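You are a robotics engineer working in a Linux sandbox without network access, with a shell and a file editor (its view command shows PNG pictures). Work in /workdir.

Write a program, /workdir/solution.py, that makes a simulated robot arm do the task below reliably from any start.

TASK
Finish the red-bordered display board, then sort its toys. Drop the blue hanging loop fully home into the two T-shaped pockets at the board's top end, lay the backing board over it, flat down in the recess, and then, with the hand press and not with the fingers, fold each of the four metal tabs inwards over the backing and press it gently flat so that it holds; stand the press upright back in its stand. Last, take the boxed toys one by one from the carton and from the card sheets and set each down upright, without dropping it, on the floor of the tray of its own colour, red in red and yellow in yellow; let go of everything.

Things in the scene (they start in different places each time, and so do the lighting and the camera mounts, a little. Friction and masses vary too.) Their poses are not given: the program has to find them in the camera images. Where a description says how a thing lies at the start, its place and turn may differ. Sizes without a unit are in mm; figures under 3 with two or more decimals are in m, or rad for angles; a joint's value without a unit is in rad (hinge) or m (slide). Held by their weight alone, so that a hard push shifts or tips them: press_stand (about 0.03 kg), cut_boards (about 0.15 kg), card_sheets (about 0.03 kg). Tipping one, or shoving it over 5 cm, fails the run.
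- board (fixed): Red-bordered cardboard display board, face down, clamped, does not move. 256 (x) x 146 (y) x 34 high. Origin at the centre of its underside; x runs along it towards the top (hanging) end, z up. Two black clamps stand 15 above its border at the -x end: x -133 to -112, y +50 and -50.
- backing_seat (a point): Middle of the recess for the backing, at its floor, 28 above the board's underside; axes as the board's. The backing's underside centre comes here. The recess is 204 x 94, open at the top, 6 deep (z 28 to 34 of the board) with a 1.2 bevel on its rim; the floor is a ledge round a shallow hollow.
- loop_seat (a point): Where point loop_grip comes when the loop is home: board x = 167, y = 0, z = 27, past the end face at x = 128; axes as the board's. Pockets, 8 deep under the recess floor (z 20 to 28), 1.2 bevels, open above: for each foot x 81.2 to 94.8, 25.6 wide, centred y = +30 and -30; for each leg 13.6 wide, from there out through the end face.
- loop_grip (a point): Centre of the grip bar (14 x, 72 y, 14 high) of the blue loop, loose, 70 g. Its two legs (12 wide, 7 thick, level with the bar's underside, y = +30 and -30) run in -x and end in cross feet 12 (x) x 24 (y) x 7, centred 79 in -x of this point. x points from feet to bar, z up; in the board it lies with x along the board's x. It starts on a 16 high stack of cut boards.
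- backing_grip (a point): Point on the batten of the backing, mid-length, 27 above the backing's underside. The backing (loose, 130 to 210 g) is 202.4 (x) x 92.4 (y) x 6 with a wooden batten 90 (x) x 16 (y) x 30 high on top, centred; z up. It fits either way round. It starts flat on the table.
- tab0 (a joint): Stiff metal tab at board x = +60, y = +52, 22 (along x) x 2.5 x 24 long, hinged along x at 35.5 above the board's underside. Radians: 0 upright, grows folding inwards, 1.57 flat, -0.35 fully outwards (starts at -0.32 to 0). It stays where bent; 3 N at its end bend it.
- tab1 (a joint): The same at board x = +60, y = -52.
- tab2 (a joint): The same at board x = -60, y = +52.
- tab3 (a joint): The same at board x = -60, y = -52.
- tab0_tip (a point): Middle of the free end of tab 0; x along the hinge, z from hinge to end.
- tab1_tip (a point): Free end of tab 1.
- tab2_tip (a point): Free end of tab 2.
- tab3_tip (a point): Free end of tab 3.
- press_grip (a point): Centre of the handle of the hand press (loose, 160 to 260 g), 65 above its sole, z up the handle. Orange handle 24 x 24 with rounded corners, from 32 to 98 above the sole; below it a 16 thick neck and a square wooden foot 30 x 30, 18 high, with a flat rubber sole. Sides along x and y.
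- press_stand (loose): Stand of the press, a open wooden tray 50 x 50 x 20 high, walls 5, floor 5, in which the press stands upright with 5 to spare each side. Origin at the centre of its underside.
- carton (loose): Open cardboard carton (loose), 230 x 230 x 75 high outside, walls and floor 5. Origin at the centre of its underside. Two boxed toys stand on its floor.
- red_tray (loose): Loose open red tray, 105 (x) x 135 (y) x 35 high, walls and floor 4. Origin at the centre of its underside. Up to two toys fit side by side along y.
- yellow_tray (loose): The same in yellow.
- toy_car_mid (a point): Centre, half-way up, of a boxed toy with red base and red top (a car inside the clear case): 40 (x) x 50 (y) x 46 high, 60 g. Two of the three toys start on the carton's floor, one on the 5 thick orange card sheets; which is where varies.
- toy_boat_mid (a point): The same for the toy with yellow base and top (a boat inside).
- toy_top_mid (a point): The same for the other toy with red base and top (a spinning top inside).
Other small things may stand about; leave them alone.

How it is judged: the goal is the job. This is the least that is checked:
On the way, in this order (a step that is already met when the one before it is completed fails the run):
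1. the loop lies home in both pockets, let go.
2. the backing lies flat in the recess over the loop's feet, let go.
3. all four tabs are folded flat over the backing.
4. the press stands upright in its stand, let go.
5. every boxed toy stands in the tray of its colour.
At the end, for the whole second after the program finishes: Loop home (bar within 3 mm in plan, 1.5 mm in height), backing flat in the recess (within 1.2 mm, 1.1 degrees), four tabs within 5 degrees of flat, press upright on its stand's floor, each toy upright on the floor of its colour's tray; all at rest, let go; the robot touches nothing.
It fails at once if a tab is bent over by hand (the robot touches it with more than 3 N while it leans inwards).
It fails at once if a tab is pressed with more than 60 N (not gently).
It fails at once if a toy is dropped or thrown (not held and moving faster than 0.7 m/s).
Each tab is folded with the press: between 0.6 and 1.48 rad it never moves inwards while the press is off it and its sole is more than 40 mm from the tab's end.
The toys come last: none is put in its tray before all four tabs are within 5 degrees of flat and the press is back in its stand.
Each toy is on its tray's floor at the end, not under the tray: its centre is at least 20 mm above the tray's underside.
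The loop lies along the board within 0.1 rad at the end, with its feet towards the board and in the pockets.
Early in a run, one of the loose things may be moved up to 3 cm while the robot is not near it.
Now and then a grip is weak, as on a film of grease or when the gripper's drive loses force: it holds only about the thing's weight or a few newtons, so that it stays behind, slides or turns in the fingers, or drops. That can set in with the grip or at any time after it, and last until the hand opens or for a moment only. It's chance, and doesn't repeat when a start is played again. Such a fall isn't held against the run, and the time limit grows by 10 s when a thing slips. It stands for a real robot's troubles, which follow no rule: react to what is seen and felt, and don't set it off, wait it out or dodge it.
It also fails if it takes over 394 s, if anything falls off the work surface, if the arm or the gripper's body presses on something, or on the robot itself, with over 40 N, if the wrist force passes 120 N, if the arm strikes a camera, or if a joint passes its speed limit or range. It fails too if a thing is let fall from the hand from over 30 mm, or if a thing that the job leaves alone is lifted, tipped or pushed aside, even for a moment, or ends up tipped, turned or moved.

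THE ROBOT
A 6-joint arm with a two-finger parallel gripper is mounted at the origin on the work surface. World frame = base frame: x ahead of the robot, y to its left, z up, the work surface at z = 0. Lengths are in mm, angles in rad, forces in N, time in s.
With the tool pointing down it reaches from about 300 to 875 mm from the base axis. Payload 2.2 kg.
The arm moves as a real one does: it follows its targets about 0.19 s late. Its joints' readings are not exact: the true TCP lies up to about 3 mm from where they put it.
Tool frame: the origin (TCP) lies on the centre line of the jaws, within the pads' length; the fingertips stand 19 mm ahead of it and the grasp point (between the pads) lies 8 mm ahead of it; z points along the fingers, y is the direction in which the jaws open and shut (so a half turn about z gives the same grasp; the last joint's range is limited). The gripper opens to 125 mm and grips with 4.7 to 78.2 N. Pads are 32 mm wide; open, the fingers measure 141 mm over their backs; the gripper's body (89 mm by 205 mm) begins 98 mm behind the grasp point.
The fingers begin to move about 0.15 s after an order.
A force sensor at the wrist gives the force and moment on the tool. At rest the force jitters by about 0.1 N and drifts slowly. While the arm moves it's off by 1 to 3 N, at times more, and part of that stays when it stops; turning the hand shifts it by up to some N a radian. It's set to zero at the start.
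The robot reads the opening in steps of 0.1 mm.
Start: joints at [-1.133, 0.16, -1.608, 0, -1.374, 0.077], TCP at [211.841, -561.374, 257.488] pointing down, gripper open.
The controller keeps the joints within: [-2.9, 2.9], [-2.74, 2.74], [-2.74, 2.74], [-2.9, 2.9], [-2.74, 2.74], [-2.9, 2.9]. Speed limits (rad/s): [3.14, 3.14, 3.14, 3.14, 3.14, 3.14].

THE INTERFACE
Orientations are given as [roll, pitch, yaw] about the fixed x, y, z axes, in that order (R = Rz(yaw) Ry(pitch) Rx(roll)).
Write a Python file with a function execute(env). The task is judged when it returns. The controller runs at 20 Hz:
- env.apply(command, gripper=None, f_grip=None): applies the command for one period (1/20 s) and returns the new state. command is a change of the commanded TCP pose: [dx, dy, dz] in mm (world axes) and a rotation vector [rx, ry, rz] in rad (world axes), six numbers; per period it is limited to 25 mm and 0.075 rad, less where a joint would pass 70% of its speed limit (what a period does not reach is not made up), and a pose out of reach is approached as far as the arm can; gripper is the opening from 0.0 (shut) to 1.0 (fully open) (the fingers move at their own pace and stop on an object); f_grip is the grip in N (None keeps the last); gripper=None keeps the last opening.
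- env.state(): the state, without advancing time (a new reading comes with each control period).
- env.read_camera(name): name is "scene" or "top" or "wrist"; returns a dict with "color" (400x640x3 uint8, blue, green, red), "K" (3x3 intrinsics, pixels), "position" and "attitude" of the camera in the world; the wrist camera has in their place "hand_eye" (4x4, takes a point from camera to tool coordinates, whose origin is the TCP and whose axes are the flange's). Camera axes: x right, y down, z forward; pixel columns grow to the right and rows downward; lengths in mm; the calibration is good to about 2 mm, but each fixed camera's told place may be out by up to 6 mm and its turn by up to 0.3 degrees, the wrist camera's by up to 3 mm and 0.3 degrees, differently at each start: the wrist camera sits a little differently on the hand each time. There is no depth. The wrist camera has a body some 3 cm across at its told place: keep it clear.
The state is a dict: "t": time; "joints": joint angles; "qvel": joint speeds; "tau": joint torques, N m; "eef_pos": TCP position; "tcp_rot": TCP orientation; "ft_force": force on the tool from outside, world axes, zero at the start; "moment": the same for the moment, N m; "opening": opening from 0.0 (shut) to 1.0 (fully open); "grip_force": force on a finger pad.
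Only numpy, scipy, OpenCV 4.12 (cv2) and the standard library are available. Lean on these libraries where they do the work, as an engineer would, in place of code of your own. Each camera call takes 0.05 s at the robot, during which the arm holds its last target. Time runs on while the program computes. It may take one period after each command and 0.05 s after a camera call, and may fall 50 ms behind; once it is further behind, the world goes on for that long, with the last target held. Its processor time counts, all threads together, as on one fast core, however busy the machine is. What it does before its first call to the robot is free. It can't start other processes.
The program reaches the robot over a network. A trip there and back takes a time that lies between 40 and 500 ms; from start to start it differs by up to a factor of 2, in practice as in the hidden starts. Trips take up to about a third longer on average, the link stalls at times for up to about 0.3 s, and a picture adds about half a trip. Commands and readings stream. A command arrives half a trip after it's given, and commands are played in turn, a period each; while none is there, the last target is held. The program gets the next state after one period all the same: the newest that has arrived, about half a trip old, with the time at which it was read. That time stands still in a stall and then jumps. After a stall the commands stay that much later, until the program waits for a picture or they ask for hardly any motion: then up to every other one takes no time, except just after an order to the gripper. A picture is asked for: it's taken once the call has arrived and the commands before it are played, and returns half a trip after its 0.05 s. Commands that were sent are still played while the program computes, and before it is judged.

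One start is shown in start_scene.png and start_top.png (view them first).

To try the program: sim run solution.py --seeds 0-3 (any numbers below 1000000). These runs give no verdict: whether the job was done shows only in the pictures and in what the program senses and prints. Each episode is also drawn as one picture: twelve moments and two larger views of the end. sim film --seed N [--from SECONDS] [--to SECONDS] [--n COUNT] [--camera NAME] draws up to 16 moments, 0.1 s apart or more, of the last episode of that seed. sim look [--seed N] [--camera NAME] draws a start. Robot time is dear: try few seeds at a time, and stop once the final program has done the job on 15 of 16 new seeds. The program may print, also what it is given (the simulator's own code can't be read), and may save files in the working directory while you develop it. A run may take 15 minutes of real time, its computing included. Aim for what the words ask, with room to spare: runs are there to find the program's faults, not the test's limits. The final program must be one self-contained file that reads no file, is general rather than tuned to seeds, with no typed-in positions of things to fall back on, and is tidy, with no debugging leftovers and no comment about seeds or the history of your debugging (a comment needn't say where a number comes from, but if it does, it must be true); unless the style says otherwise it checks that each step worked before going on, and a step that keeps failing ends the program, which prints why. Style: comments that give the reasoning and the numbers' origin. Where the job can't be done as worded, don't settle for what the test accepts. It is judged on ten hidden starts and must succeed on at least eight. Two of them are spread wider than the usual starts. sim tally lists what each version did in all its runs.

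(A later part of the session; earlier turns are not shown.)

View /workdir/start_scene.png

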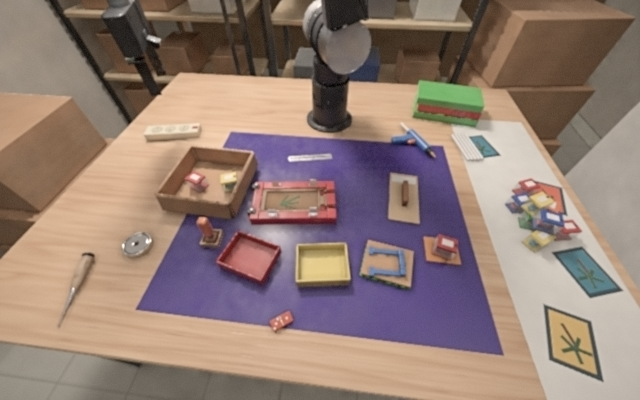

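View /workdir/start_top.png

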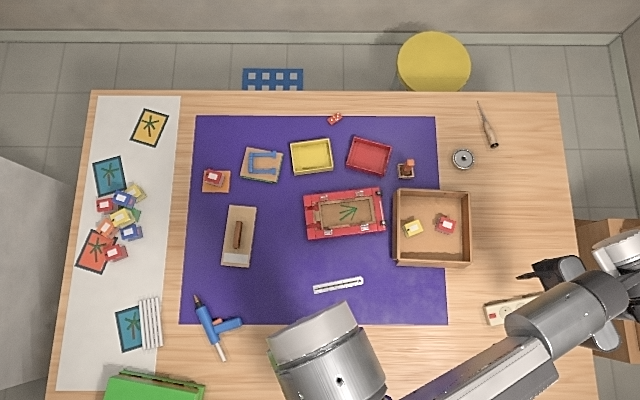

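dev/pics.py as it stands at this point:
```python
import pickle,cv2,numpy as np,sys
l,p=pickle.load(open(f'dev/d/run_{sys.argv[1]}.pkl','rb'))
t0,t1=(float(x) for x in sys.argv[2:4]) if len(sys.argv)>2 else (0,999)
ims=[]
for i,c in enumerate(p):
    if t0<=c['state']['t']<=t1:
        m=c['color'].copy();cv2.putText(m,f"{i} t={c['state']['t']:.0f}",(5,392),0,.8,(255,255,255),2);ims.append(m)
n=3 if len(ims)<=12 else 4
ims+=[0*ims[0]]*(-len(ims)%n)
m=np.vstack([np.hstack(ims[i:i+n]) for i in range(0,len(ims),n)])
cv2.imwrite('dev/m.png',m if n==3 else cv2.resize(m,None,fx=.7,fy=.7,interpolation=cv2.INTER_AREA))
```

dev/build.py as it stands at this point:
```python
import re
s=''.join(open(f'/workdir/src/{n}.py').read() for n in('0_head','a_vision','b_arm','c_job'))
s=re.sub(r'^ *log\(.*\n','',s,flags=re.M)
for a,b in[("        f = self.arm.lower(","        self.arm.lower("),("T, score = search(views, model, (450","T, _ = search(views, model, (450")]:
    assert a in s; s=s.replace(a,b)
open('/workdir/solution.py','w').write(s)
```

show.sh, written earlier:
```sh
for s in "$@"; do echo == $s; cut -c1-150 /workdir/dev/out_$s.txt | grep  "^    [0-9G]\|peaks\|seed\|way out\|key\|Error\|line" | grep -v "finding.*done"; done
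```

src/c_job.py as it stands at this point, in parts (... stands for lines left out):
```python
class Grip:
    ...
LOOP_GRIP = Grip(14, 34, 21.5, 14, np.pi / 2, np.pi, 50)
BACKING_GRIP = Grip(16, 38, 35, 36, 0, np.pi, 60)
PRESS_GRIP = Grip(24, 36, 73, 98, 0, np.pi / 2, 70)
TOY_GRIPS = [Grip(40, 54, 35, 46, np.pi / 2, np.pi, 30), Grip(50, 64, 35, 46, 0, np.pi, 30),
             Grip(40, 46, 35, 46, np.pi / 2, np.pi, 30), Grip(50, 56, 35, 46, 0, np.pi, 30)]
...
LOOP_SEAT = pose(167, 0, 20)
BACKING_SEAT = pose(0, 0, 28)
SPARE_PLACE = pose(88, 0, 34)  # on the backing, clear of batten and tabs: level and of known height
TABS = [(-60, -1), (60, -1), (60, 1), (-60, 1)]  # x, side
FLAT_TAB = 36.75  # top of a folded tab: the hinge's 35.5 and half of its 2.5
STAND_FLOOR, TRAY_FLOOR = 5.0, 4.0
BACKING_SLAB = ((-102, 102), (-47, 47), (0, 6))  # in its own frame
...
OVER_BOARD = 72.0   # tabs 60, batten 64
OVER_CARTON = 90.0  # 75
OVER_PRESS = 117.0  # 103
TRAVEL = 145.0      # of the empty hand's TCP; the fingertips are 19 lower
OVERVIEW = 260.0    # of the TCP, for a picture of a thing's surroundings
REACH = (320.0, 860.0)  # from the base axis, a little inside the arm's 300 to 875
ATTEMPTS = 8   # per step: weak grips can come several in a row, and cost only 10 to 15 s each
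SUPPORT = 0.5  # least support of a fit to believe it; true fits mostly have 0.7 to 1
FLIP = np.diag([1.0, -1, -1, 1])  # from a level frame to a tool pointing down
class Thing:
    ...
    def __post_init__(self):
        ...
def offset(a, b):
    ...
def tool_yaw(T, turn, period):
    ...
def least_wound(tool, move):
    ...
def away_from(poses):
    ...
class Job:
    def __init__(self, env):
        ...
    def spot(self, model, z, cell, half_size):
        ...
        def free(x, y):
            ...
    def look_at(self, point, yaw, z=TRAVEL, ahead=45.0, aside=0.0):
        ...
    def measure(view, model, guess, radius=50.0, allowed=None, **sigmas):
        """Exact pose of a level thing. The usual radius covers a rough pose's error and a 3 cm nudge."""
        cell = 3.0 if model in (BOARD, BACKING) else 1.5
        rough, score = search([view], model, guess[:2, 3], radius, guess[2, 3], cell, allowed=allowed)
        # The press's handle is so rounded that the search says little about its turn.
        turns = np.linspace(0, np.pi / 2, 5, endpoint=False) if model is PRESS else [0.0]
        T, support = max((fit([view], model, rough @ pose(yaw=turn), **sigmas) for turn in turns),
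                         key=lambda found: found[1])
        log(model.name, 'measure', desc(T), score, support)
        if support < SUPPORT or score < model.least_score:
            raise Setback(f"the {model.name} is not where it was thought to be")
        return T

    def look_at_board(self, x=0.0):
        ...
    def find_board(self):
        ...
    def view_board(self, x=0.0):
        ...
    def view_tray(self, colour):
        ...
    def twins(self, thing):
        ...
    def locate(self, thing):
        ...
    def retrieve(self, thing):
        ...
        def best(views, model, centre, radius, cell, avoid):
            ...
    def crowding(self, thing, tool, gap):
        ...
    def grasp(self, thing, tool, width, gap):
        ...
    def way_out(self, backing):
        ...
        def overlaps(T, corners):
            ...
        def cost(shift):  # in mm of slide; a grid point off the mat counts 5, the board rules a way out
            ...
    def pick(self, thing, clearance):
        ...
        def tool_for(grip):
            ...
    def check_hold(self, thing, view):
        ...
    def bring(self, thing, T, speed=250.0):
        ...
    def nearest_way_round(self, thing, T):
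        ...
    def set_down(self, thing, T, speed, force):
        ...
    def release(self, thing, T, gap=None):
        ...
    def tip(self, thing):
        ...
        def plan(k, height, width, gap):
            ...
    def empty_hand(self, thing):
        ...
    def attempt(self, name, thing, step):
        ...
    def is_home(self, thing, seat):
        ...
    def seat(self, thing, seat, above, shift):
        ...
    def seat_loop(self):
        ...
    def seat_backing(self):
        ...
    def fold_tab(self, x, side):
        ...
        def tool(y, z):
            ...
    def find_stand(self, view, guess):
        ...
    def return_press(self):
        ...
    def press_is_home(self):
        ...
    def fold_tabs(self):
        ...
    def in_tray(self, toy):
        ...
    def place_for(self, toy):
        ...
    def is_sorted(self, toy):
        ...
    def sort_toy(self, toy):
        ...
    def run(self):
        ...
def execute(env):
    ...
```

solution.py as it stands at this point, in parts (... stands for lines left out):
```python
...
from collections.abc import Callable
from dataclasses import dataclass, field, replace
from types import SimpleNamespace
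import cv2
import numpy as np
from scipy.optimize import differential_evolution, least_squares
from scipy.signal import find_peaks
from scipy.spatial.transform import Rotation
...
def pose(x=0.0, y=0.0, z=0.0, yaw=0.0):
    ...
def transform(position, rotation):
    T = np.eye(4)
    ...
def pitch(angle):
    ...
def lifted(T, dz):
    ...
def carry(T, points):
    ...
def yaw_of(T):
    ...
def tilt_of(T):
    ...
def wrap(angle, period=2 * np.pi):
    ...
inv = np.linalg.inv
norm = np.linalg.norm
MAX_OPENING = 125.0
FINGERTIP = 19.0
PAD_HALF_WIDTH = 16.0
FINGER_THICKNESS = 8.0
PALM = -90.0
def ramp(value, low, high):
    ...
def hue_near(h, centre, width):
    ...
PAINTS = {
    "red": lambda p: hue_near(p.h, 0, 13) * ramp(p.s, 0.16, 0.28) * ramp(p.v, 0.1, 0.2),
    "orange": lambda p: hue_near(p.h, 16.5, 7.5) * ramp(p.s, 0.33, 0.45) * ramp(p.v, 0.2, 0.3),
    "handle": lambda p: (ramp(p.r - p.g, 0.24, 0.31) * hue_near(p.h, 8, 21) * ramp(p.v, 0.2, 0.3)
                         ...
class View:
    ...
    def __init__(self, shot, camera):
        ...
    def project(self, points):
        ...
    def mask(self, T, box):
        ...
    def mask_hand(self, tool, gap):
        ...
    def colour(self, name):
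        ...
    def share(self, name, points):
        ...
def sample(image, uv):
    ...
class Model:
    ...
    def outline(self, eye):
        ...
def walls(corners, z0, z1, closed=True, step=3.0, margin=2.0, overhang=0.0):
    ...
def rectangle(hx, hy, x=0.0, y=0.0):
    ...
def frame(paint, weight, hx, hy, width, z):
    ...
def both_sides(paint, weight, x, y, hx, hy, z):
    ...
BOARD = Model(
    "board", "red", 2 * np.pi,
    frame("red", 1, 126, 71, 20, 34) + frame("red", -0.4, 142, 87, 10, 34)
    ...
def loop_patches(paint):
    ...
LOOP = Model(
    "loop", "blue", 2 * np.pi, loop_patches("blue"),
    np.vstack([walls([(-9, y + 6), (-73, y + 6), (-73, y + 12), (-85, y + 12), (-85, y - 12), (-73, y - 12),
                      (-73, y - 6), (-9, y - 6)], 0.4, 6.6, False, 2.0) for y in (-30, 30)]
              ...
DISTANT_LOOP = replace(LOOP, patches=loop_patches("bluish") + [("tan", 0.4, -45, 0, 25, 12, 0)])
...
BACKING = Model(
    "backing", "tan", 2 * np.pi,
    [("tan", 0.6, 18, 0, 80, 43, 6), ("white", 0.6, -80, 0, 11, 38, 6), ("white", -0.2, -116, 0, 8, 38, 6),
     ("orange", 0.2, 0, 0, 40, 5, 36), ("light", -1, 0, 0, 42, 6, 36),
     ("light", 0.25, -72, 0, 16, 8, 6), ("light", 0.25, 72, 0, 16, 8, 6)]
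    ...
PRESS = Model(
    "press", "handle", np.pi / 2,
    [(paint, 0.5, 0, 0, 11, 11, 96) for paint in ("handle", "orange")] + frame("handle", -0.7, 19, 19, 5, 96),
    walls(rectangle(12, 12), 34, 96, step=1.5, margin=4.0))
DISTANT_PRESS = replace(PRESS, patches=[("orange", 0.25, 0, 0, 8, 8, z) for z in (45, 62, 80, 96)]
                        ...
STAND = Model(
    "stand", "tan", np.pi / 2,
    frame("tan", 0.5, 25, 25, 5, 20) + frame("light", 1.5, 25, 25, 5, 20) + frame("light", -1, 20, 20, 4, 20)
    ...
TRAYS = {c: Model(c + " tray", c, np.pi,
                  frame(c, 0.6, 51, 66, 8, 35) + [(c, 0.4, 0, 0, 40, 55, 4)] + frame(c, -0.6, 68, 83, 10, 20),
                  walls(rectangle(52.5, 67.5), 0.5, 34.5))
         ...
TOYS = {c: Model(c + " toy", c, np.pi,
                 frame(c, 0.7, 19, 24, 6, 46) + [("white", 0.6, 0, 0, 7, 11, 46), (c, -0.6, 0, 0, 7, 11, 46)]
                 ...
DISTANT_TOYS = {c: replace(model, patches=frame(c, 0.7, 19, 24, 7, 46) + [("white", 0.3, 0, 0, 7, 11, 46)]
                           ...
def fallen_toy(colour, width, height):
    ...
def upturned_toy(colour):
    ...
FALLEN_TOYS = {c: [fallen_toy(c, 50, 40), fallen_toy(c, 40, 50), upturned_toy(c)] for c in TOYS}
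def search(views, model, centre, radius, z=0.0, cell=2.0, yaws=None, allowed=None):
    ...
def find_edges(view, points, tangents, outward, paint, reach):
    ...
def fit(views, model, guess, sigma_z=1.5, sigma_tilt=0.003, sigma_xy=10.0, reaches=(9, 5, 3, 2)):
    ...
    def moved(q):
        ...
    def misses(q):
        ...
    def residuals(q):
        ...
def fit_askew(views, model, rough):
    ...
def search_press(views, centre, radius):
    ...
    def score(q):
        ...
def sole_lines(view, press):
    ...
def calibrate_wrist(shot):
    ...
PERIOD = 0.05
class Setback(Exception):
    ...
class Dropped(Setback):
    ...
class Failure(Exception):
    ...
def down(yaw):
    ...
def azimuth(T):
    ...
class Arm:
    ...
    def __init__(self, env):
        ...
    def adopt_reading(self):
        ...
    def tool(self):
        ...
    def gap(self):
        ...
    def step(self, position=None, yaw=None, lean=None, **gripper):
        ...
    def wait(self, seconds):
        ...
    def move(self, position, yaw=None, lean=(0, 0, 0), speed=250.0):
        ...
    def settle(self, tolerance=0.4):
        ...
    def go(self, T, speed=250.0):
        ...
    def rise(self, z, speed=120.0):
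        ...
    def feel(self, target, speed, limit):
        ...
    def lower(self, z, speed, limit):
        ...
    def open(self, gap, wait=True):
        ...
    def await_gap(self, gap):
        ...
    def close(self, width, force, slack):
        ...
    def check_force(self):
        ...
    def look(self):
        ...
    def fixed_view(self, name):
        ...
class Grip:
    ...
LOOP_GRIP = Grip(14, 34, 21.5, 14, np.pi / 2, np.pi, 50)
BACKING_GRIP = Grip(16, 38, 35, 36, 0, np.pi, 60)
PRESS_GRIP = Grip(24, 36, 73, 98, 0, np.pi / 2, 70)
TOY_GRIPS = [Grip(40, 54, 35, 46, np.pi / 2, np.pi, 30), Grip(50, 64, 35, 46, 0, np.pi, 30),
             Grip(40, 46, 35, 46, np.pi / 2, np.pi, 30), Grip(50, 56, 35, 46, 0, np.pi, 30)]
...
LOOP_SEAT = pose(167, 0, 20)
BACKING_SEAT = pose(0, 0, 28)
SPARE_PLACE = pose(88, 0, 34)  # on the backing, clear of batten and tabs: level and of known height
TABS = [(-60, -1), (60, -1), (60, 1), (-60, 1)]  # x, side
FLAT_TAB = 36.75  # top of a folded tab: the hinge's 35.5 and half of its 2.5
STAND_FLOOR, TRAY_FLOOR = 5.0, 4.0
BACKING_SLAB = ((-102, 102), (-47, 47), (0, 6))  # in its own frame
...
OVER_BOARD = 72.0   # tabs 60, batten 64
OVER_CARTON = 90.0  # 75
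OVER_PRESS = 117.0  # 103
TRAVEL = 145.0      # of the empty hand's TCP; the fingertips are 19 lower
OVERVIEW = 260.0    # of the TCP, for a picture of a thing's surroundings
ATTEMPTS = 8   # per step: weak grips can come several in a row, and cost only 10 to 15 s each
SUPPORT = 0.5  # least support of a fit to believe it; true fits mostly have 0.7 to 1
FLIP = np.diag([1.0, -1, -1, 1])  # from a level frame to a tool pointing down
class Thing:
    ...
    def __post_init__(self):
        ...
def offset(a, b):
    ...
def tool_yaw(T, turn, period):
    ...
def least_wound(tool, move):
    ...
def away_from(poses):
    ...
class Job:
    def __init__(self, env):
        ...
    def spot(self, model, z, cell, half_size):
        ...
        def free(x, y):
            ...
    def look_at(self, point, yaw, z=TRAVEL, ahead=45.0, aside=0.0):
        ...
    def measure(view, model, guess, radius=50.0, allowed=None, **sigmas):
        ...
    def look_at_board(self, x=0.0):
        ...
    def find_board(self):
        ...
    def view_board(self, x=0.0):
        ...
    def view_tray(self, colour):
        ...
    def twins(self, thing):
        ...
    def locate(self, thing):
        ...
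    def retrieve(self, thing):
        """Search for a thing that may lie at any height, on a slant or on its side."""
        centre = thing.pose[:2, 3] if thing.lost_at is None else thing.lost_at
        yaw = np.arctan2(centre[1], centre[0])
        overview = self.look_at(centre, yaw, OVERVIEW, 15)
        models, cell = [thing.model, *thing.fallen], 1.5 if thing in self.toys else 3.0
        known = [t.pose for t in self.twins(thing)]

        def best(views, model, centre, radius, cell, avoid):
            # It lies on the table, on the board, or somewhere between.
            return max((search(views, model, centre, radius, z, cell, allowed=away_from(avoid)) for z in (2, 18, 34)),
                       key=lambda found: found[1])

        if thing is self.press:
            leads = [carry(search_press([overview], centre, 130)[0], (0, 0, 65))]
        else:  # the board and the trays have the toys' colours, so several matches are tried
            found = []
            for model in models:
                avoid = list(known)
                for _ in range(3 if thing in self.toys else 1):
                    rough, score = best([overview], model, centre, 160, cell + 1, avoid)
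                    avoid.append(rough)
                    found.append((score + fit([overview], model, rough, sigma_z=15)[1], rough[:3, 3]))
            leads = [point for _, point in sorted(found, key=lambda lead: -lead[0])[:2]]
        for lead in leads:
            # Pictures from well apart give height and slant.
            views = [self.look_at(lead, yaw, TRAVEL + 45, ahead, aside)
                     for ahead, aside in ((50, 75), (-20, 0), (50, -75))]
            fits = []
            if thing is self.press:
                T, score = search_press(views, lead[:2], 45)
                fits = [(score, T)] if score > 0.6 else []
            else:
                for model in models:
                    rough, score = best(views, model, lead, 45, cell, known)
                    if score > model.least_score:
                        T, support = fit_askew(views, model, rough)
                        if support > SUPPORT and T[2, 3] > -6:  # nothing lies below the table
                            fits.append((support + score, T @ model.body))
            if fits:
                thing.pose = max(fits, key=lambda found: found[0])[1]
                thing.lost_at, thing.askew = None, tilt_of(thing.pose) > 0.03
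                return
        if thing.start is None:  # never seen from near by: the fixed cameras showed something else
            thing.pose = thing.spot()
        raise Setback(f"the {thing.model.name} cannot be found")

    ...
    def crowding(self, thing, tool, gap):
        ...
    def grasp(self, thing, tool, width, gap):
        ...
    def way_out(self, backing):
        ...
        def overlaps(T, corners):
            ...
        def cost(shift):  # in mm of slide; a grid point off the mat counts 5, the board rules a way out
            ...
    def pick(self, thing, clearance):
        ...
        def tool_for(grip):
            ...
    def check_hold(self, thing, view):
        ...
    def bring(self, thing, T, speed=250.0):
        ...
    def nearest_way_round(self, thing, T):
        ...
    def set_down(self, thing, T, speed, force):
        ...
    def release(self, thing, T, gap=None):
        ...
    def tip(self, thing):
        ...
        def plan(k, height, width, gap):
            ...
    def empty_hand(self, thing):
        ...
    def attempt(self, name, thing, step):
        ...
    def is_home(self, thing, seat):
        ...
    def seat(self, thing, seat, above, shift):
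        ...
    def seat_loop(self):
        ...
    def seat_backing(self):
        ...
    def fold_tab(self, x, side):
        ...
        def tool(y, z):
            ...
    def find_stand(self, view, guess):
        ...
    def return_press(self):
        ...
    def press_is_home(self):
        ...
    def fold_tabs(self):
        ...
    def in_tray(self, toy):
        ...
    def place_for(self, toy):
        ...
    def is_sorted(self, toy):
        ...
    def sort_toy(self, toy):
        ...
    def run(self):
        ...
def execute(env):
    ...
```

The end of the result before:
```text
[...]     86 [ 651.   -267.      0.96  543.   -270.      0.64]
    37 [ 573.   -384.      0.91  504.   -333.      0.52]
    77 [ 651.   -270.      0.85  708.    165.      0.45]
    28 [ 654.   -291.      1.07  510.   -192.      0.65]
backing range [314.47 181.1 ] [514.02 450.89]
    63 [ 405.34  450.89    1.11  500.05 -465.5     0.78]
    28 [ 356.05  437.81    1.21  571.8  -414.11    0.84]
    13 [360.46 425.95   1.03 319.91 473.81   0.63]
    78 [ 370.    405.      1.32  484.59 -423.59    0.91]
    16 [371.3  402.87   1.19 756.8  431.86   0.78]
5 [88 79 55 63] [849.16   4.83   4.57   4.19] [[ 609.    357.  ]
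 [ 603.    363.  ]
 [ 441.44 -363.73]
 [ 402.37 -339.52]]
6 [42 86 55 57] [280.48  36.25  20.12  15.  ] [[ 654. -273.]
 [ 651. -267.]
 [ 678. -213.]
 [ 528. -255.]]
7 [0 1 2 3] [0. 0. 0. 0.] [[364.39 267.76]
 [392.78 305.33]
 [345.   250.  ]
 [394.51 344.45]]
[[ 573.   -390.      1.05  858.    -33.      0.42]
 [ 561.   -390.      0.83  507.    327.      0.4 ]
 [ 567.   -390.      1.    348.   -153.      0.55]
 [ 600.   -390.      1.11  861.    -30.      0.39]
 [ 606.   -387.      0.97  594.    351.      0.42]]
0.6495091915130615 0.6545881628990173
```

```bash
cd /workdir; python3 - <<'E'
def R(a,b):
    global s
    assert a in s,a
    s=s.replace(a,b)
p='src/c_job.py';s=open(p).read()
R('''            if fits:
''','''            if thing.start is None:  # it has not been handled, so whatever lies on its side is something else
                fits = [found for found in fits if tilt_of(found[1]) < 0.2]
            if fits:
''')
open(p,'w').write(s)
E
cat > dev/wrong.py <<'E'
_spot=Job.spot;SEEN=set()
def spot(self,model,*a):
    W={DISTANT_PRESS:pose(800,-33,5),DISTANT_TOYS['yellow']:pose(187,-557,5)}
    if model in W and model not in SEEN:
        SEEN.add(model);self.taken.append((W[model],a[2]));return W[model]
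    return _spot(self,model,*a)
Job.spot=spot
E
cat src/a_vision.py src/b_arm.py src/c_job.py dev/wrong.py dev/rec.py > dev/runw.py; sim run dev/runw.py --seeds 303 > dev/out_303.txt; cut -c1-150 dev/out_303.txt | grep  "^    [0-9G]\|peaks\|seed\|lead\|spot\|  fit\|    press \[\|tab -\?6\|set down\|key\|Error\|line"; sim tally | tail -2
```

```text
seed 303: ran (185.08 s, 6.07 s of it while the program computed)
  peaks (forces smoothed over 0.04 s; joint_speed as a share of its limit): {'wrist_N': 26.61, 'joint_speed': 0.44}
          board spot [484.05 -32.2    0.     0.     0.    86.4 ] 1.08
          red tray spot [685.  30.   0.   0.   0.   0.] 0.86
          yellow tray spot [ 697.38 -180.7     0.      0.      0.    170.  ] 0.7
          loop spot [679.25 223.54  16.     0.     0.    57.27] 1.34
          red toy spot [ 453. -294.    5.    0.    0.    0.] 1.12
          red toy spot [ 411.21 -394.69    5.      0.      0.     12.  ] 1.11
          backing spot [437.66 300.79   0.     0.     0.    13.85] 1.36
    7 s: finding the board: done
          loop set down 0.05 [-3.8   0.47 14.69]
    32 s: loop: done
          backing set down -0.16 [-3.54  2.83 14.8 ]
    59 s: backing: done
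    68 s: tabs: the fingers closed to 1 mm, not 24
          lead [844.12 -45.93  61.55]
             press [875.64 -94.38  24.82 180.    76.89 -53.13] [-0.58  0.78 -0.23] 0.75
          press set down 10.02 [-1.76 -0.86  7.58]
    112 s: tabs: the fingers closed to 1 mm, not 24
          lead [503.01  98.48  63.84]
             press [504.42  28.9   32.23 180.    79.43 -85.7 ] [-0.07  0.98 -0.18] 0.51
    125 s: tabs: the press cannot be found
          lead [503.    98.34  63.04]
             press [503.46  28.63  33.27 180.    79.63 -86.76] [-0.06  0.98 -0.18] 0.52
    137 s: tabs: the press cannot be found
          lead [503.01  98.1   64.85]
             press [503.47  28.49  32.43 180.    79.92 -86.69] [-0.06  0.98 -0.18] 0.52
    148 s: tabs: the press cannot be found
          lead [502.87  98.21  64.09]
             press [503.31  28.59  32.49 180.    79.8  -86.76] [-0.06  0.98 -0.18] 0.52
    159 s: tabs: the press cannot be found
          lead [503.08  98.5   63.89]
             press [503.22  28.71  33.8  180.    79.63 -87.02] [-0.05  0.98 -0.18] 0.51
    171 s: tabs: the press cannot be found
          lead [503.11  98.17  64.42]
             press [ 503.76   28.64   33.22 -180.     79.38  -86.5 ] [-0.06  0.98 -0.18] 0.52
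    182 s: tabs: the press cannot be found
    Giving up: tabs failed 8 times; the last time, the press cannot be found.
    key 234890
seed 303 drawn, picture: /workdir/pics/film_159_303.png
version 18, solution.py as it stands: 8 runs, on seeds 300-307; peak wrist force 41 N, highest fall 14 mm, largest shift of a thing to be left alone 0 mm
version 19, dev/runw.py: 1 runs, on seeds 303; peak wrist force 27 N, highest fall 3 mm, largest shift of a thing to be left alone 388 mm
```

```bash
cd /workdir; grep "press measure\|stand measure" dev/out_303.txt | head -4; echo; grep -h "press measure" dev/out_1[01]?.txt dev/out_4.txt dev/out_13.txt dev/out_21.txt| awk '{print $(NF-1),$NF}' | sort -n | head -8 | tr '\n' ';'; python3 dev/pics.py 234890 59 75
```

View /workdir/dev/m.png

```text
          press measure [822.64 -39.88   2.83  -0.    -0.    34.61] 0.61 0.5
          stand measure [839.43 -39.66  -2.17   0.     0.    43.56] 0.12 0.14
          press measure [835.28 -36.34   2.83  -0.     0.    35.19] 0.6 0.48

0.78 0.98;0.79 0.89;0.79 0.94;0.79 0.98;0.8 0.91;0.81 0.94;0.81 1.0;0.83 0.92;
```

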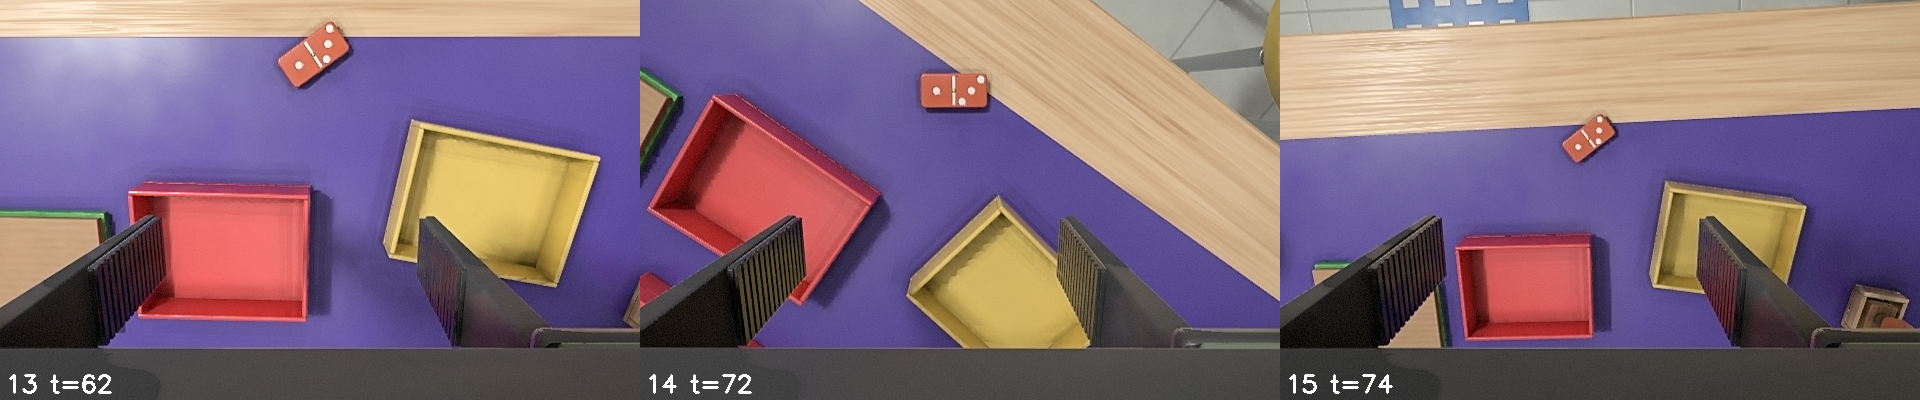

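```bash
cd /workdir; python3 - <<'E'
def R(a,b):
    global s
    assert a in s,a
    s=s.replace(a,b)
p='src/c_job.py';s=open(p).read()
R('''        if support < SUPPORT or score < model.least_score:''','''        # The press's outline is so short that a domino gets a support of 0.5; its own is over 0.8.
        if support < (0.67 if model is PRESS else SUPPORT) or score < model.least_score:''')
open(p,'w').write(s)
E
cat src/a_vision.py src/b_arm.py src/c_job.py dev/wrong.py dev/rec.py > dev/runw.py; sim run dev/runw.py --seeds 303 > dev/out_303.txt; cut -c1-150 dev/out_303.txt | grep  "^    [0-9G]\|peaks\|seed\|lead\|spot\|  fit\|    press \[\|tab -\?6\|set down\|key\|Error\|line\|press m\|yellow toy m"; sim tally | tail -1
```

```text
seed 303: ran (265.93 s, 5.1 s of it while the program computed)
  peaks (forces smoothed over 0.04 s; joint_speed as a share of its limit): {'wrist_N': 21.01, 'joint_speed': 0.44}
          board spot [484.05 -32.2    0.     0.     0.    86.4 ] 1.08
          red tray spot [685.  30.   0.   0.   0.   0.] 0.86
          yellow tray spot [ 697.38 -180.7     0.      0.      0.    170.  ] 0.7
          loop spot [679.25 223.54  16.     0.     0.    57.27] 1.34
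          red toy spot [ 453. -294.    5.    0.    0.    0.] 1.12
          red toy spot [ 411.21 -394.69    5.      0.      0.     12.  ] 1.11
          backing spot [437.66 300.79   0.     0.     0.    13.85] 1.36
    7 s: finding the board: done
          loop set down 0.06 [-3.71  0.45 14.66]
    32 s: loop: done
          backing set down -0.18 [-3.61  2.64 14.89]
    59 s: backing: done
          press measure [822.69 -39.78   2.84  -0.    -0.    35.7 ] 0.6 0.5
          lead [841.3  -42.14  67.49]
             press [ 874.42  -96.79   24.7  -180.     76.93  -55.23] [-0.56  0.8  -0.23] 0.74
          press spot [ 630. -339.    5.    0.    0.    0.] 1.26
    72 s: tabs: the press cannot be found
          press measure [ 629.17 -342.07    4.99   -0.      0.     80.68] 0.86 0.88
          tab -60 -1 1.84 [-4.01  1.19 10.65]
          tab 60 -1 1.87 [-4.25  0.37  9.8 ]
          tab 60 1 1.66 [ 0.61 -0.27 10.55]
          tab -60 1 1.64 [ 0.74  0.44 10.51]
          press set down 0.04 [-1.2   0.88  6.11]
          press measure [ 629.73 -342.54    5.      0.     -0.     82.68] 0.85 0.88
    147 s: tabs: done
    150 s: finding the red tray: done
    153 s: finding the yellow tray: done
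          red toy set down -1.23 [-0.94  0.37  6.73]
    181 s: red toy: done
          red toy set down -1.11 [-1.14  0.6   6.93]
    209 s: red toy: done
          yellow toy measure [ 179.01 -532.74    2.84    0.      0.     21.6 ] 0.23 0.0
          lead [ 190.31 -676.14    2.  ]
          lead [ 180.07 -624.65    2.  ]
          yellow toy spot [609. 357.   5.   0.   0.   0.] 0.72
    231 s: yellow toy: the yellow toy cannot be found
          yellow toy measure [609.84 358.17   4.29   0.     0.    16.9 ] 1.29 1.0
          yellow toy set down 0.05 [-0.69  0.44  6.84]
          yellow toy measure [ 723.72 -174.45    1.46    0.     -0.    168.59] 1.1 1.0
    264 s: yellow toy: done
    key 234890
seed 303 drawn, picture: /workdir/pics/film_160_303.png
version 20, dev/runw.py: 1 runs, on seeds 303; peak wrist force 21 N, highest fall 0 mm, largest shift of a thing to be left alone 0 mm
```

```bash
cd /workdir; sed -i 's/            thing.pose = thing.spot()$/            thing.pose = lifted(thing.spot(), self.board[2, 3])/' src/c_job.py; grep -n "thing.spot()" src/c_job.py; python3 dev/build.py; awk 'length>120{print FILENAME":"FNR}' solution.py
run(){ for s in "$@"; do sim run solution.py --seeds $s > dev/out_$s.txt 2>&1 & done; wait; }; run 500 501 502 503; run 504 505 506 507; sh dev/show.sh 500 501 502 503 504 505 506 507 | grep -v "loop: done\|backing: done\|tabs: done\|red toy: done"; sim tally | tail -1
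```

```text
271:            thing.pose = lifted(thing.spot(), self.board[2, 3])
== 500
seed 500: ran (228.29 s, 2.81 s of it while the program computed)
  peaks (forces smoothed over 0.04 s; joint_speed as a share of its limit): {'wrist_N': 22.77, 'joint_speed': 0.48}
    227 s: yellow toy: done
seed 500 drawn, picture: /workdir/pics/film_164_500.png
== 501
seed 501: ran (249.5 s, 3.21 s of it while the program computed)
  peaks (forces smoothed over 0.04 s; joint_speed as a share of its limit): {'wrist_N': 23.56, 'joint_speed': 0.49}
    70 s: tabs: the grip is down to 15 N
    80 s: tabs: the grip is down to 15 N
    248 s: yellow toy: done
seed 501 drawn, picture: /workdir/pics/film_161_501.png
== 502
seed 502: ran (221.12 s, 2.58 s of it while the program computed)
  peaks (forces smoothed over 0.04 s; joint_speed as a share of its limit): {'wrist_N': 21.0, 'joint_speed': 0.51}
    220 s: yellow toy: done
seed 502 drawn, picture: /workdir/pics/film_163_502.png
== 503
seed 503: ran (233.38 s, 2.64 s of it while the program computed)
  peaks (forces smoothed over 0.04 s; joint_speed as a share of its limit): {'wrist_N': 21.47, 'joint_speed': 0.53}
    232 s: yellow toy: done
seed 503 drawn, picture: /workdir/pics/film_162_503.png
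== 504
seed 504: ran (225.0 s, 3.11 s of it while the program computed)
  peaks (forces smoothed over 0.04 s; joint_speed as a share of its limit): {'wrist_N': 21.5, 'joint_speed': 0.46}
    223 s: yellow toy: done
seed 504 drawn, picture: /workdir/pics/film_167_504.png
== 505
seed 505: ran (247.79 s, 2.98 s of it while the program computed)
  peaks (forces smoothed over 0.04 s; joint_speed as a share of its limit): {'wrist_N': 25.12, 'joint_speed': 0.49}
    246 s: yellow toy: done
seed 505 drawn, picture: /workdir/pics/film_165_505.png
== 506
seed 506: ran (230.03 s, 3.08 s of it while the program computed)
  peaks (forces smoothed over 0.04 s; joint_speed as a share of its limit): {'wrist_N': 21.29, 'joint_speed': 0.46}
    228 s: yellow toy: done
seed 506 drawn, picture: /workdir/pics/film_166_506.png
== 507
seed 507: ran (258.67 s, 3.07 s of it while the program computed)
  peaks (forces smoothed over 0.04 s; joint_speed as a share of its limit): {'wrist_N': 25.37, 'joint_speed': 0.56}
    24 s: loop: the loop has moved in the fingers
    42 s: loop: the grip is down to 2 N
    257 s: yellow toy: done
seed 507 drawn, picture: /workdir/pics/film_168_507.png
version 21, solution.py as it stands: 8 runs, on seeds 500-507; peak wrist force 25 N, highest fall 0 mm, largest shift of a thing to be left alone 0 mm
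```

```bash
cd /workdir; run(){ for s in "$@"; do sim run solution.py --seeds $s > dev/out_$s.txt 2>&1 & done; wait; }; run 508 509 510 511; run 512 513 514 515; sh dev/show.sh 508 509 510 511 512 513 514 515 | grep -v "loop: done\|backing: done\|tabs: done\|red toy: done"; sim tally | tail -1
python3 - <<'E'
import cv2,glob,numpy as np
ims=[]
for s in range(500,516):
    m=cv2.imread(sorted(glob.glob(f'/workdir/pics/film_*_{s}.png'))[-1]);t=m[675:,600:][70:330,100:500];sc=cv2.resize(m[450:675,900:][70:190,40:260],(400,218),interpolation=cv2.INTER_CUBIC)
    t=np.vstack([t,sc]);cv2.putText(t,str(s),(4,20),0,.7,(0,255,0),2);ims.append(t)
cv2.imwrite('/workdir/dev/m.png',np.vstack([np.hstack(ims[i:i+4]) for i in range(0,16,4)]))
E
```

View /workdir/dev/m.png

```text
== 508
seed 508: ran (246.32 s, 2.91 s of it while the program computed)
  peaks (forces smoothed over 0.04 s; joint_speed as a share of its limit): {'wrist_N': 24.04, 'joint_speed': 0.58}
    245 s: yellow toy: done
seed 508 drawn, picture: /workdir/pics/film_170_508.png
== 509
seed 509: ran (289.54 s, 2.87 s of it while the program computed)
  peaks (forces smoothed over 0.04 s; joint_speed as a share of its limit): {'wrist_N': 21.38, 'joint_speed': 0.51}
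    19 s: loop: the grip is down to 5 N
    107 s: tabs: the tab did not come to lie flat
    288 s: yellow toy: done
seed 509 drawn, picture: /workdir/pics/film_172_509.png
== 510
seed 510: ran (246.12 s, 2.67 s of it while the program computed)
  peaks (forces smoothed over 0.04 s; joint_speed as a share of its limit): {'wrist_N': 46.14, 'joint_speed': 0.49}
    245 s: yellow toy: done
seed 510 drawn, picture: /workdir/pics/film_171_510.png
== 511
seed 511: ran (268.82 s, 2.52 s of it while the program computed)
  peaks (forces smoothed over 0.04 s; joint_speed as a share of its limit): {'wrist_N': 26.58, 'joint_speed': 0.51}
    81 s: tabs: the press has moved in the fingers
    267 s: yellow toy: done
seed 511 drawn, picture: /workdir/pics/film_169_511.png
== 512
seed 512: ran (230.0 s, 3.26 s of it while the program computed)
  peaks (forces smoothed over 0.04 s; joint_speed as a share of its limit): {'wrist_N': 24.09, 'joint_speed': 0.65}
    68 s: tabs: the grip is down to 8 N
    228 s: yellow toy: done
seed 512 drawn, picture: /workdir/pics/film_174_512.png
== 513
seed 513: ran (301.55 s, 2.91 s of it while the program computed)
  peaks (forces smoothed over 0.04 s; joint_speed as a share of its limit): {'wrist_N': 28.26, 'joint_speed': 0.58}
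    88 s: tabs: the press has moved in the fingers
    258 s: yellow toy: the grip is down to 9 N
    270 s: yellow toy: the grip is down to 4 N
    300 s: yellow toy: done
seed 513 drawn, picture: /workdir/pics/film_176_513.png
== 514
seed 514: ran (245.92 s, 2.74 s of it while the program computed)
  peaks (forces smoothed over 0.04 s; joint_speed as a share of its limit): {'wrist_N': 24.52, 'joint_speed': 0.47}
    244 s: yellow toy: done
seed 514 drawn, picture: /workdir/pics/film_173_514.png
== 515
seed 515: ran (272.61 s, 3.3 s of it while the program computed)
  peaks (forces smoothed over 0.04 s; joint_speed as a share of its limit): {'wrist_N': 19.29, 'joint_speed': 0.55}
    42 s: backing: the grip is down to 3 N
    101 s: tabs: the tab did not come to lie flat
    271 s: yellow toy: done
seed 515 drawn, picture: /workdir/pics/film_175_515.png
version 21, solution.py as it stands: 16 runs, on seeds 500-515; peak wrist force 46 N, highest fall 0 mm, largest shift of a thing to be left alone 0 mm
```

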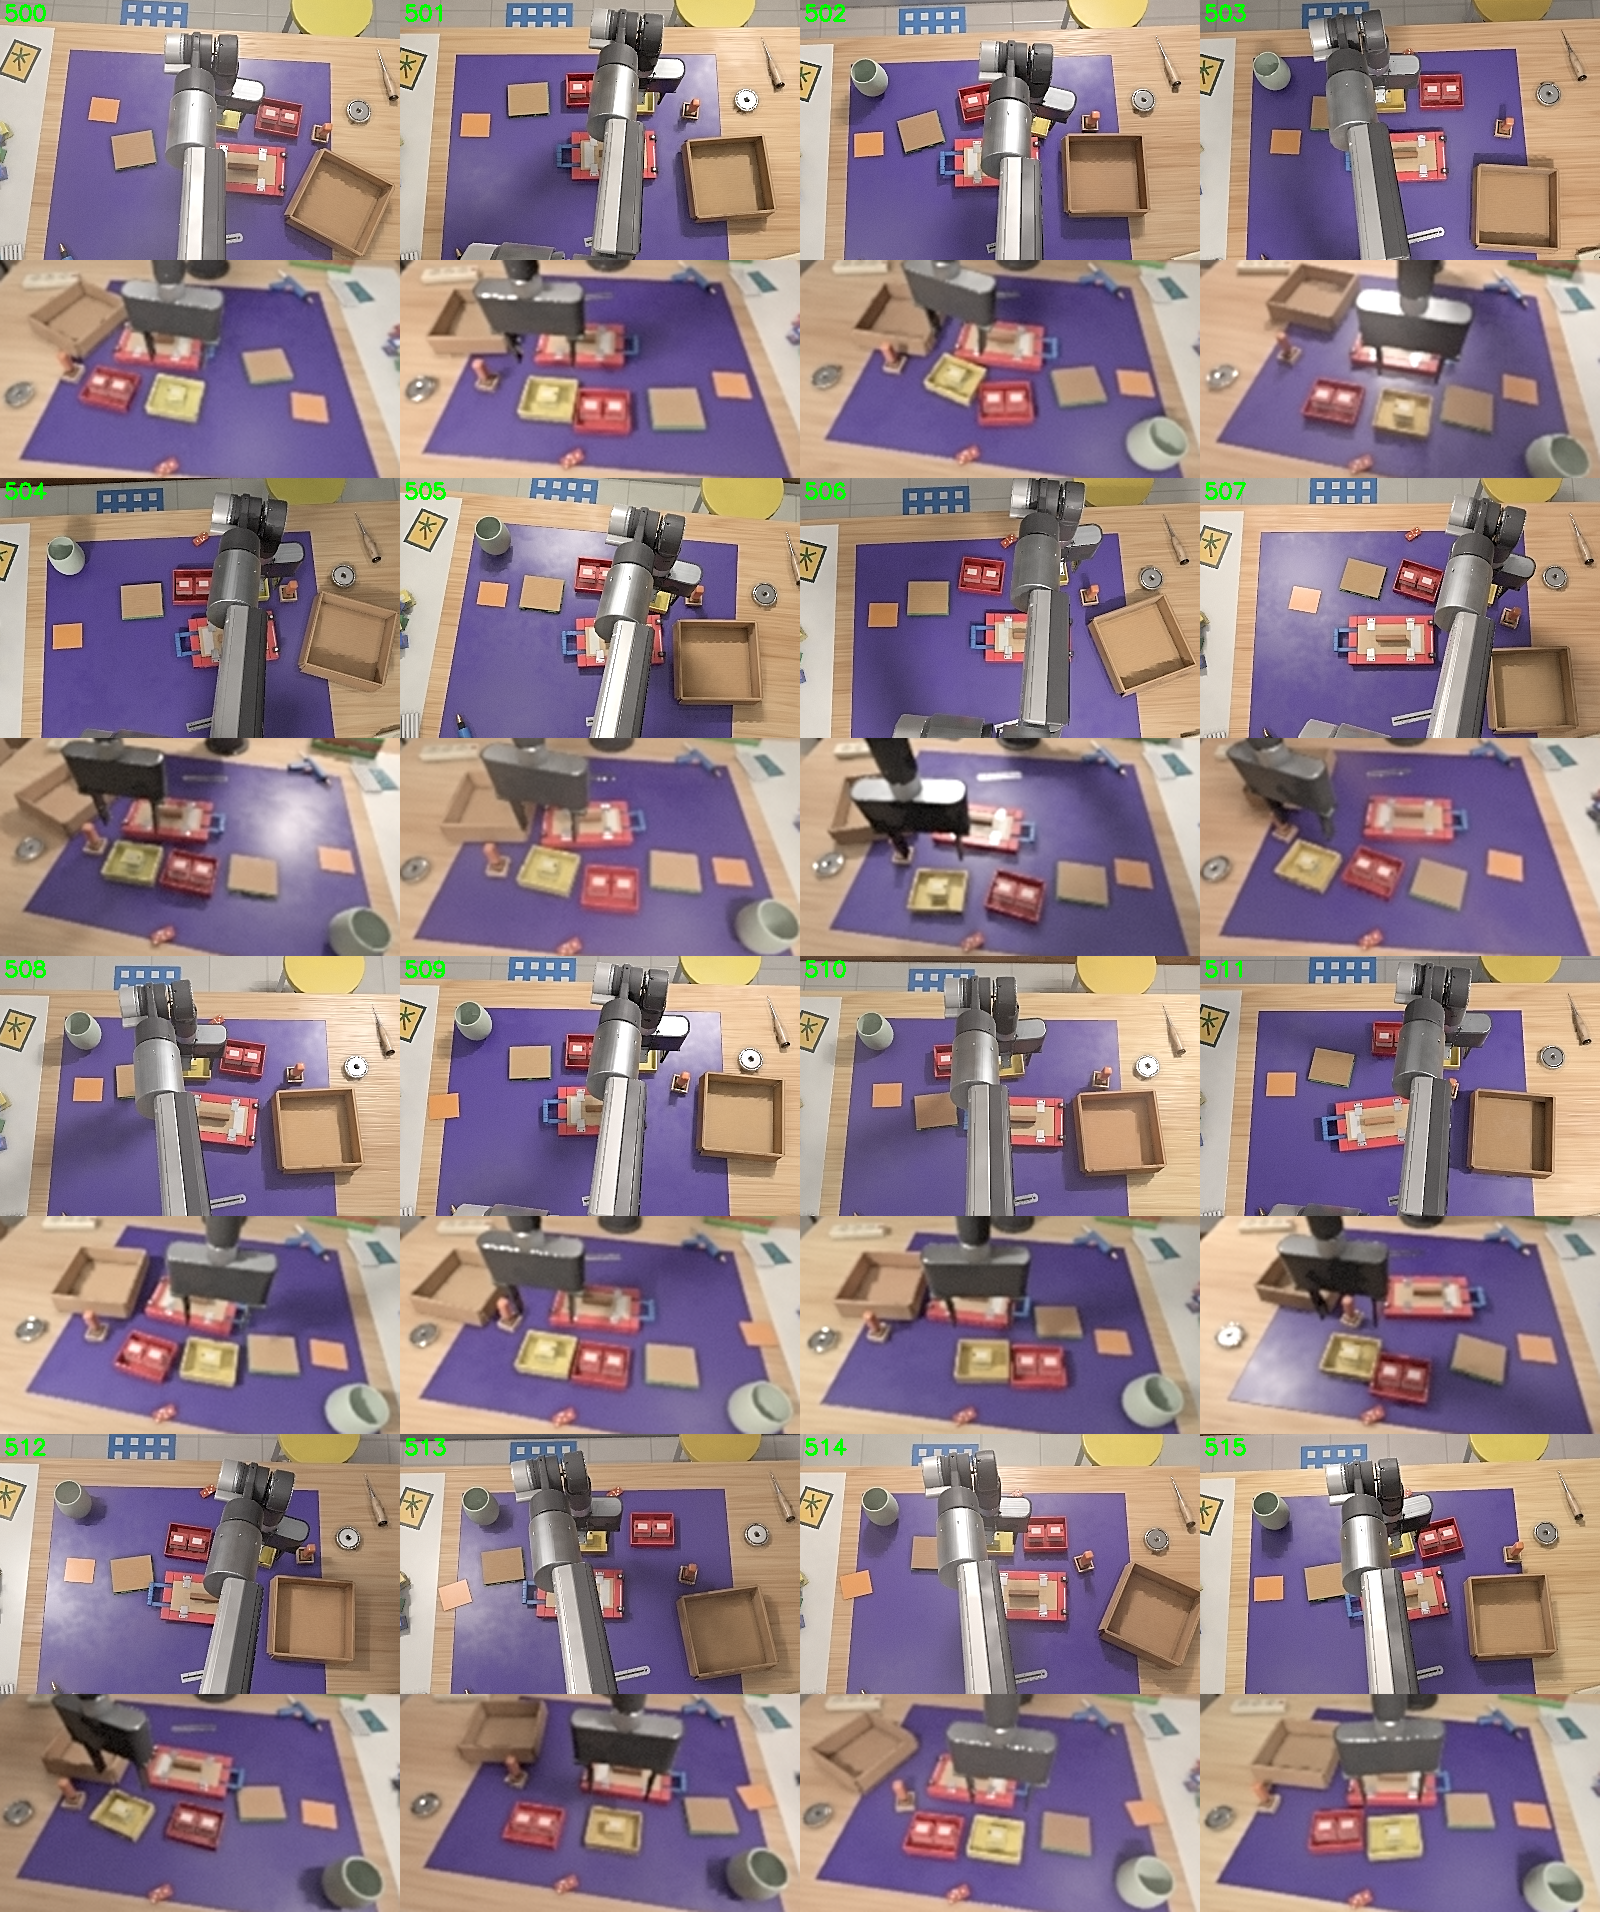

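```bash
cd /workdir; cat dev/out_509.txt dev/out_510.txt | cut -c1-120; sim film --seed 509 --camera wrist --n 16 --from 86 --to 108; sim tally | tail -10 | cut -c1-170; grep -n "seed\|log(\|open(f\|pickle" solution.py
```

```text
seed 509: ran (289.54 s, 2.87 s of it while the program computed)
  peaks (forces smoothed over 0.04 s; joint_speed as a share of its limit): {'wrist_N': 21.38, 'joint_speed': 0.51}
  printed:
    8 s: finding the board: done
    19 s: loop: the grip is down to 5 N
    46 s: loop: done
    81 s: backing: done
    107 s: tabs: the tab did not come to lie flat
    196 s: tabs: done
    199 s: finding the red tray: done
    202 s: finding the yellow tray: done
    232 s: red toy: done
    260 s: red toy: done
    288 s: yellow toy: done
seed 509 drawn, picture: /workdir/pics/film_172_509.png
1 run
seed 510: ran (246.12 s, 2.67 s of it while the program computed)
  peaks (forces smoothed over 0.04 s; joint_speed as a share of its limit): {'wrist_N': 46.14, 'joint_speed': 0.49}
  printed:
    8 s: finding the board: done
    35 s: loop: done
    66 s: backing: done
    147 s: tabs: done
    150 s: finding the red tray: done
    153 s: finding the yellow tray: done
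    183 s: red toy: done
    214 s: red toy: done
    245 s: yellow toy: done
seed 510 drawn, picture: /workdir/pics/film_171_510.png
1 run
picture: /workdir/pics/part_2_509.png
version 12, dev/rund.py: 3 runs, on seeds 4,6,13; peak wrist force 81 N, highest fall 76 mm, largest shift of a thing to be left alone 28 mm
version 13, dev/run.py: 4 runs, on seeds 100-103; peak wrist force 48 N, highest fall 8 mm, largest shift of a thing to be left alone 18 mm
version 14, dev/run.py: 4 runs, on seeds 101-104; peak wrist force 23 N, highest fall 0 mm, largest shift of a thing to be left alone 0 mm
version 15, dev/rund.py: 4 runs, on seeds 4,13,21,105; peak wrist force 55 N, highest fall 58 mm, largest shift of a thing to be left alone 4 mm
version 16, dev/run.py: 8 runs, on seeds 106-113; peak wrist force 34 N, highest fall 0 mm, largest shift of a thing to be left alone 0 mm
version 17, solution.py: 8 runs, on seeds 200-207; peak wrist force 26 N, highest fall 0 mm, largest shift of a thing to be left alone 0 mm
version 18, solution.py: 8 runs, on seeds 300-307; peak wrist force 41 N, highest fall 14 mm, largest shift of a thing to be left alone 0 mm
version 19, dev/runw.py: 1 runs, on seeds 303; peak wrist force 27 N, highest fall 3 mm, largest shift of a thing to be left alone 388 mm
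version 20, dev/runw.py: 1 runs, on seeds 303; peak wrist force 21 N, highest fall 0 mm, largest shift of a thing to be left alone 0 mm
version 21, solution.py as it stands: 16 runs, on seeds 500-515; peak wrist force 46 N, highest fall 0 mm, largest shift of a thing to be left alone 0 mm
457:                                  mutation=(0.3, 0.7), recombination=0.9, seed=0, polish=False,
470:    rows = np.log(np.median(strip, axis=1) + 10)
```

View /workdir/pics/part_2_509.png

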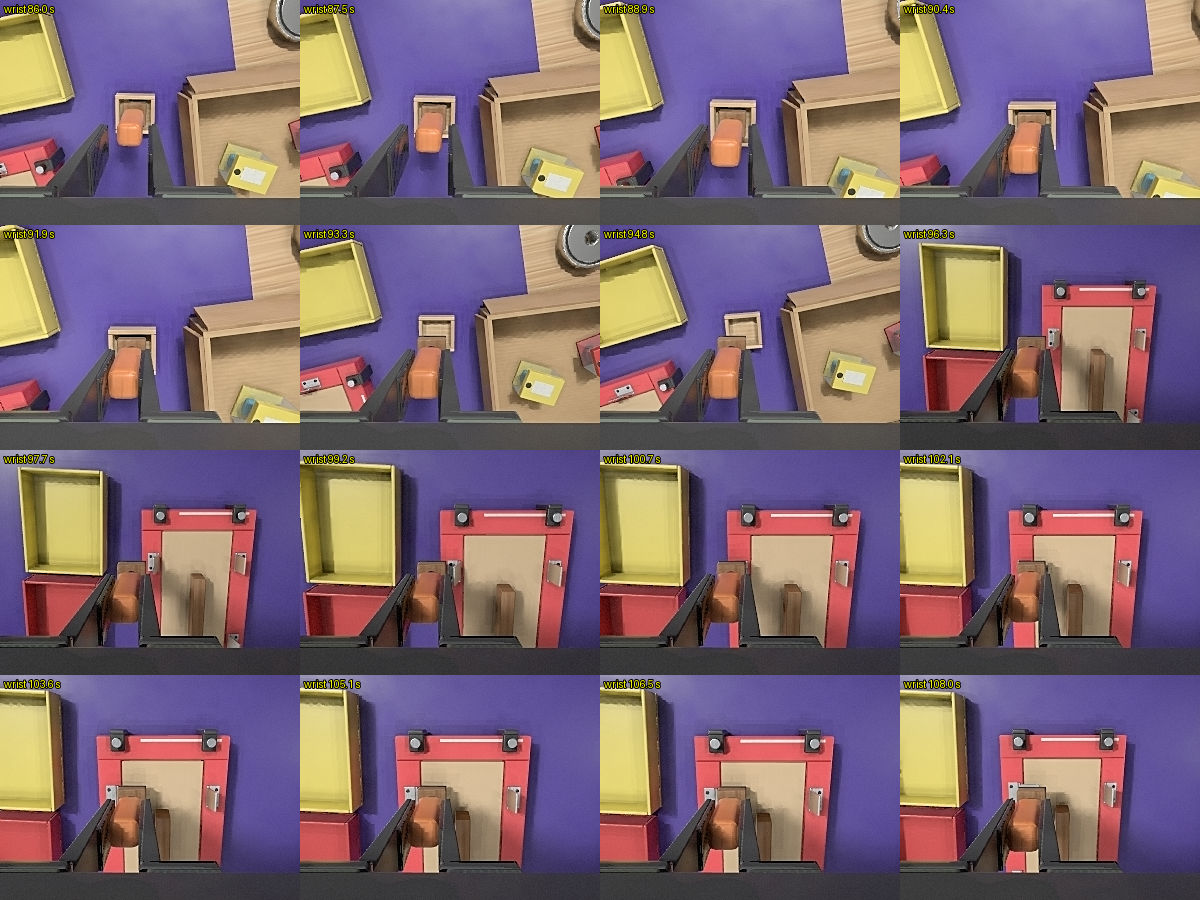

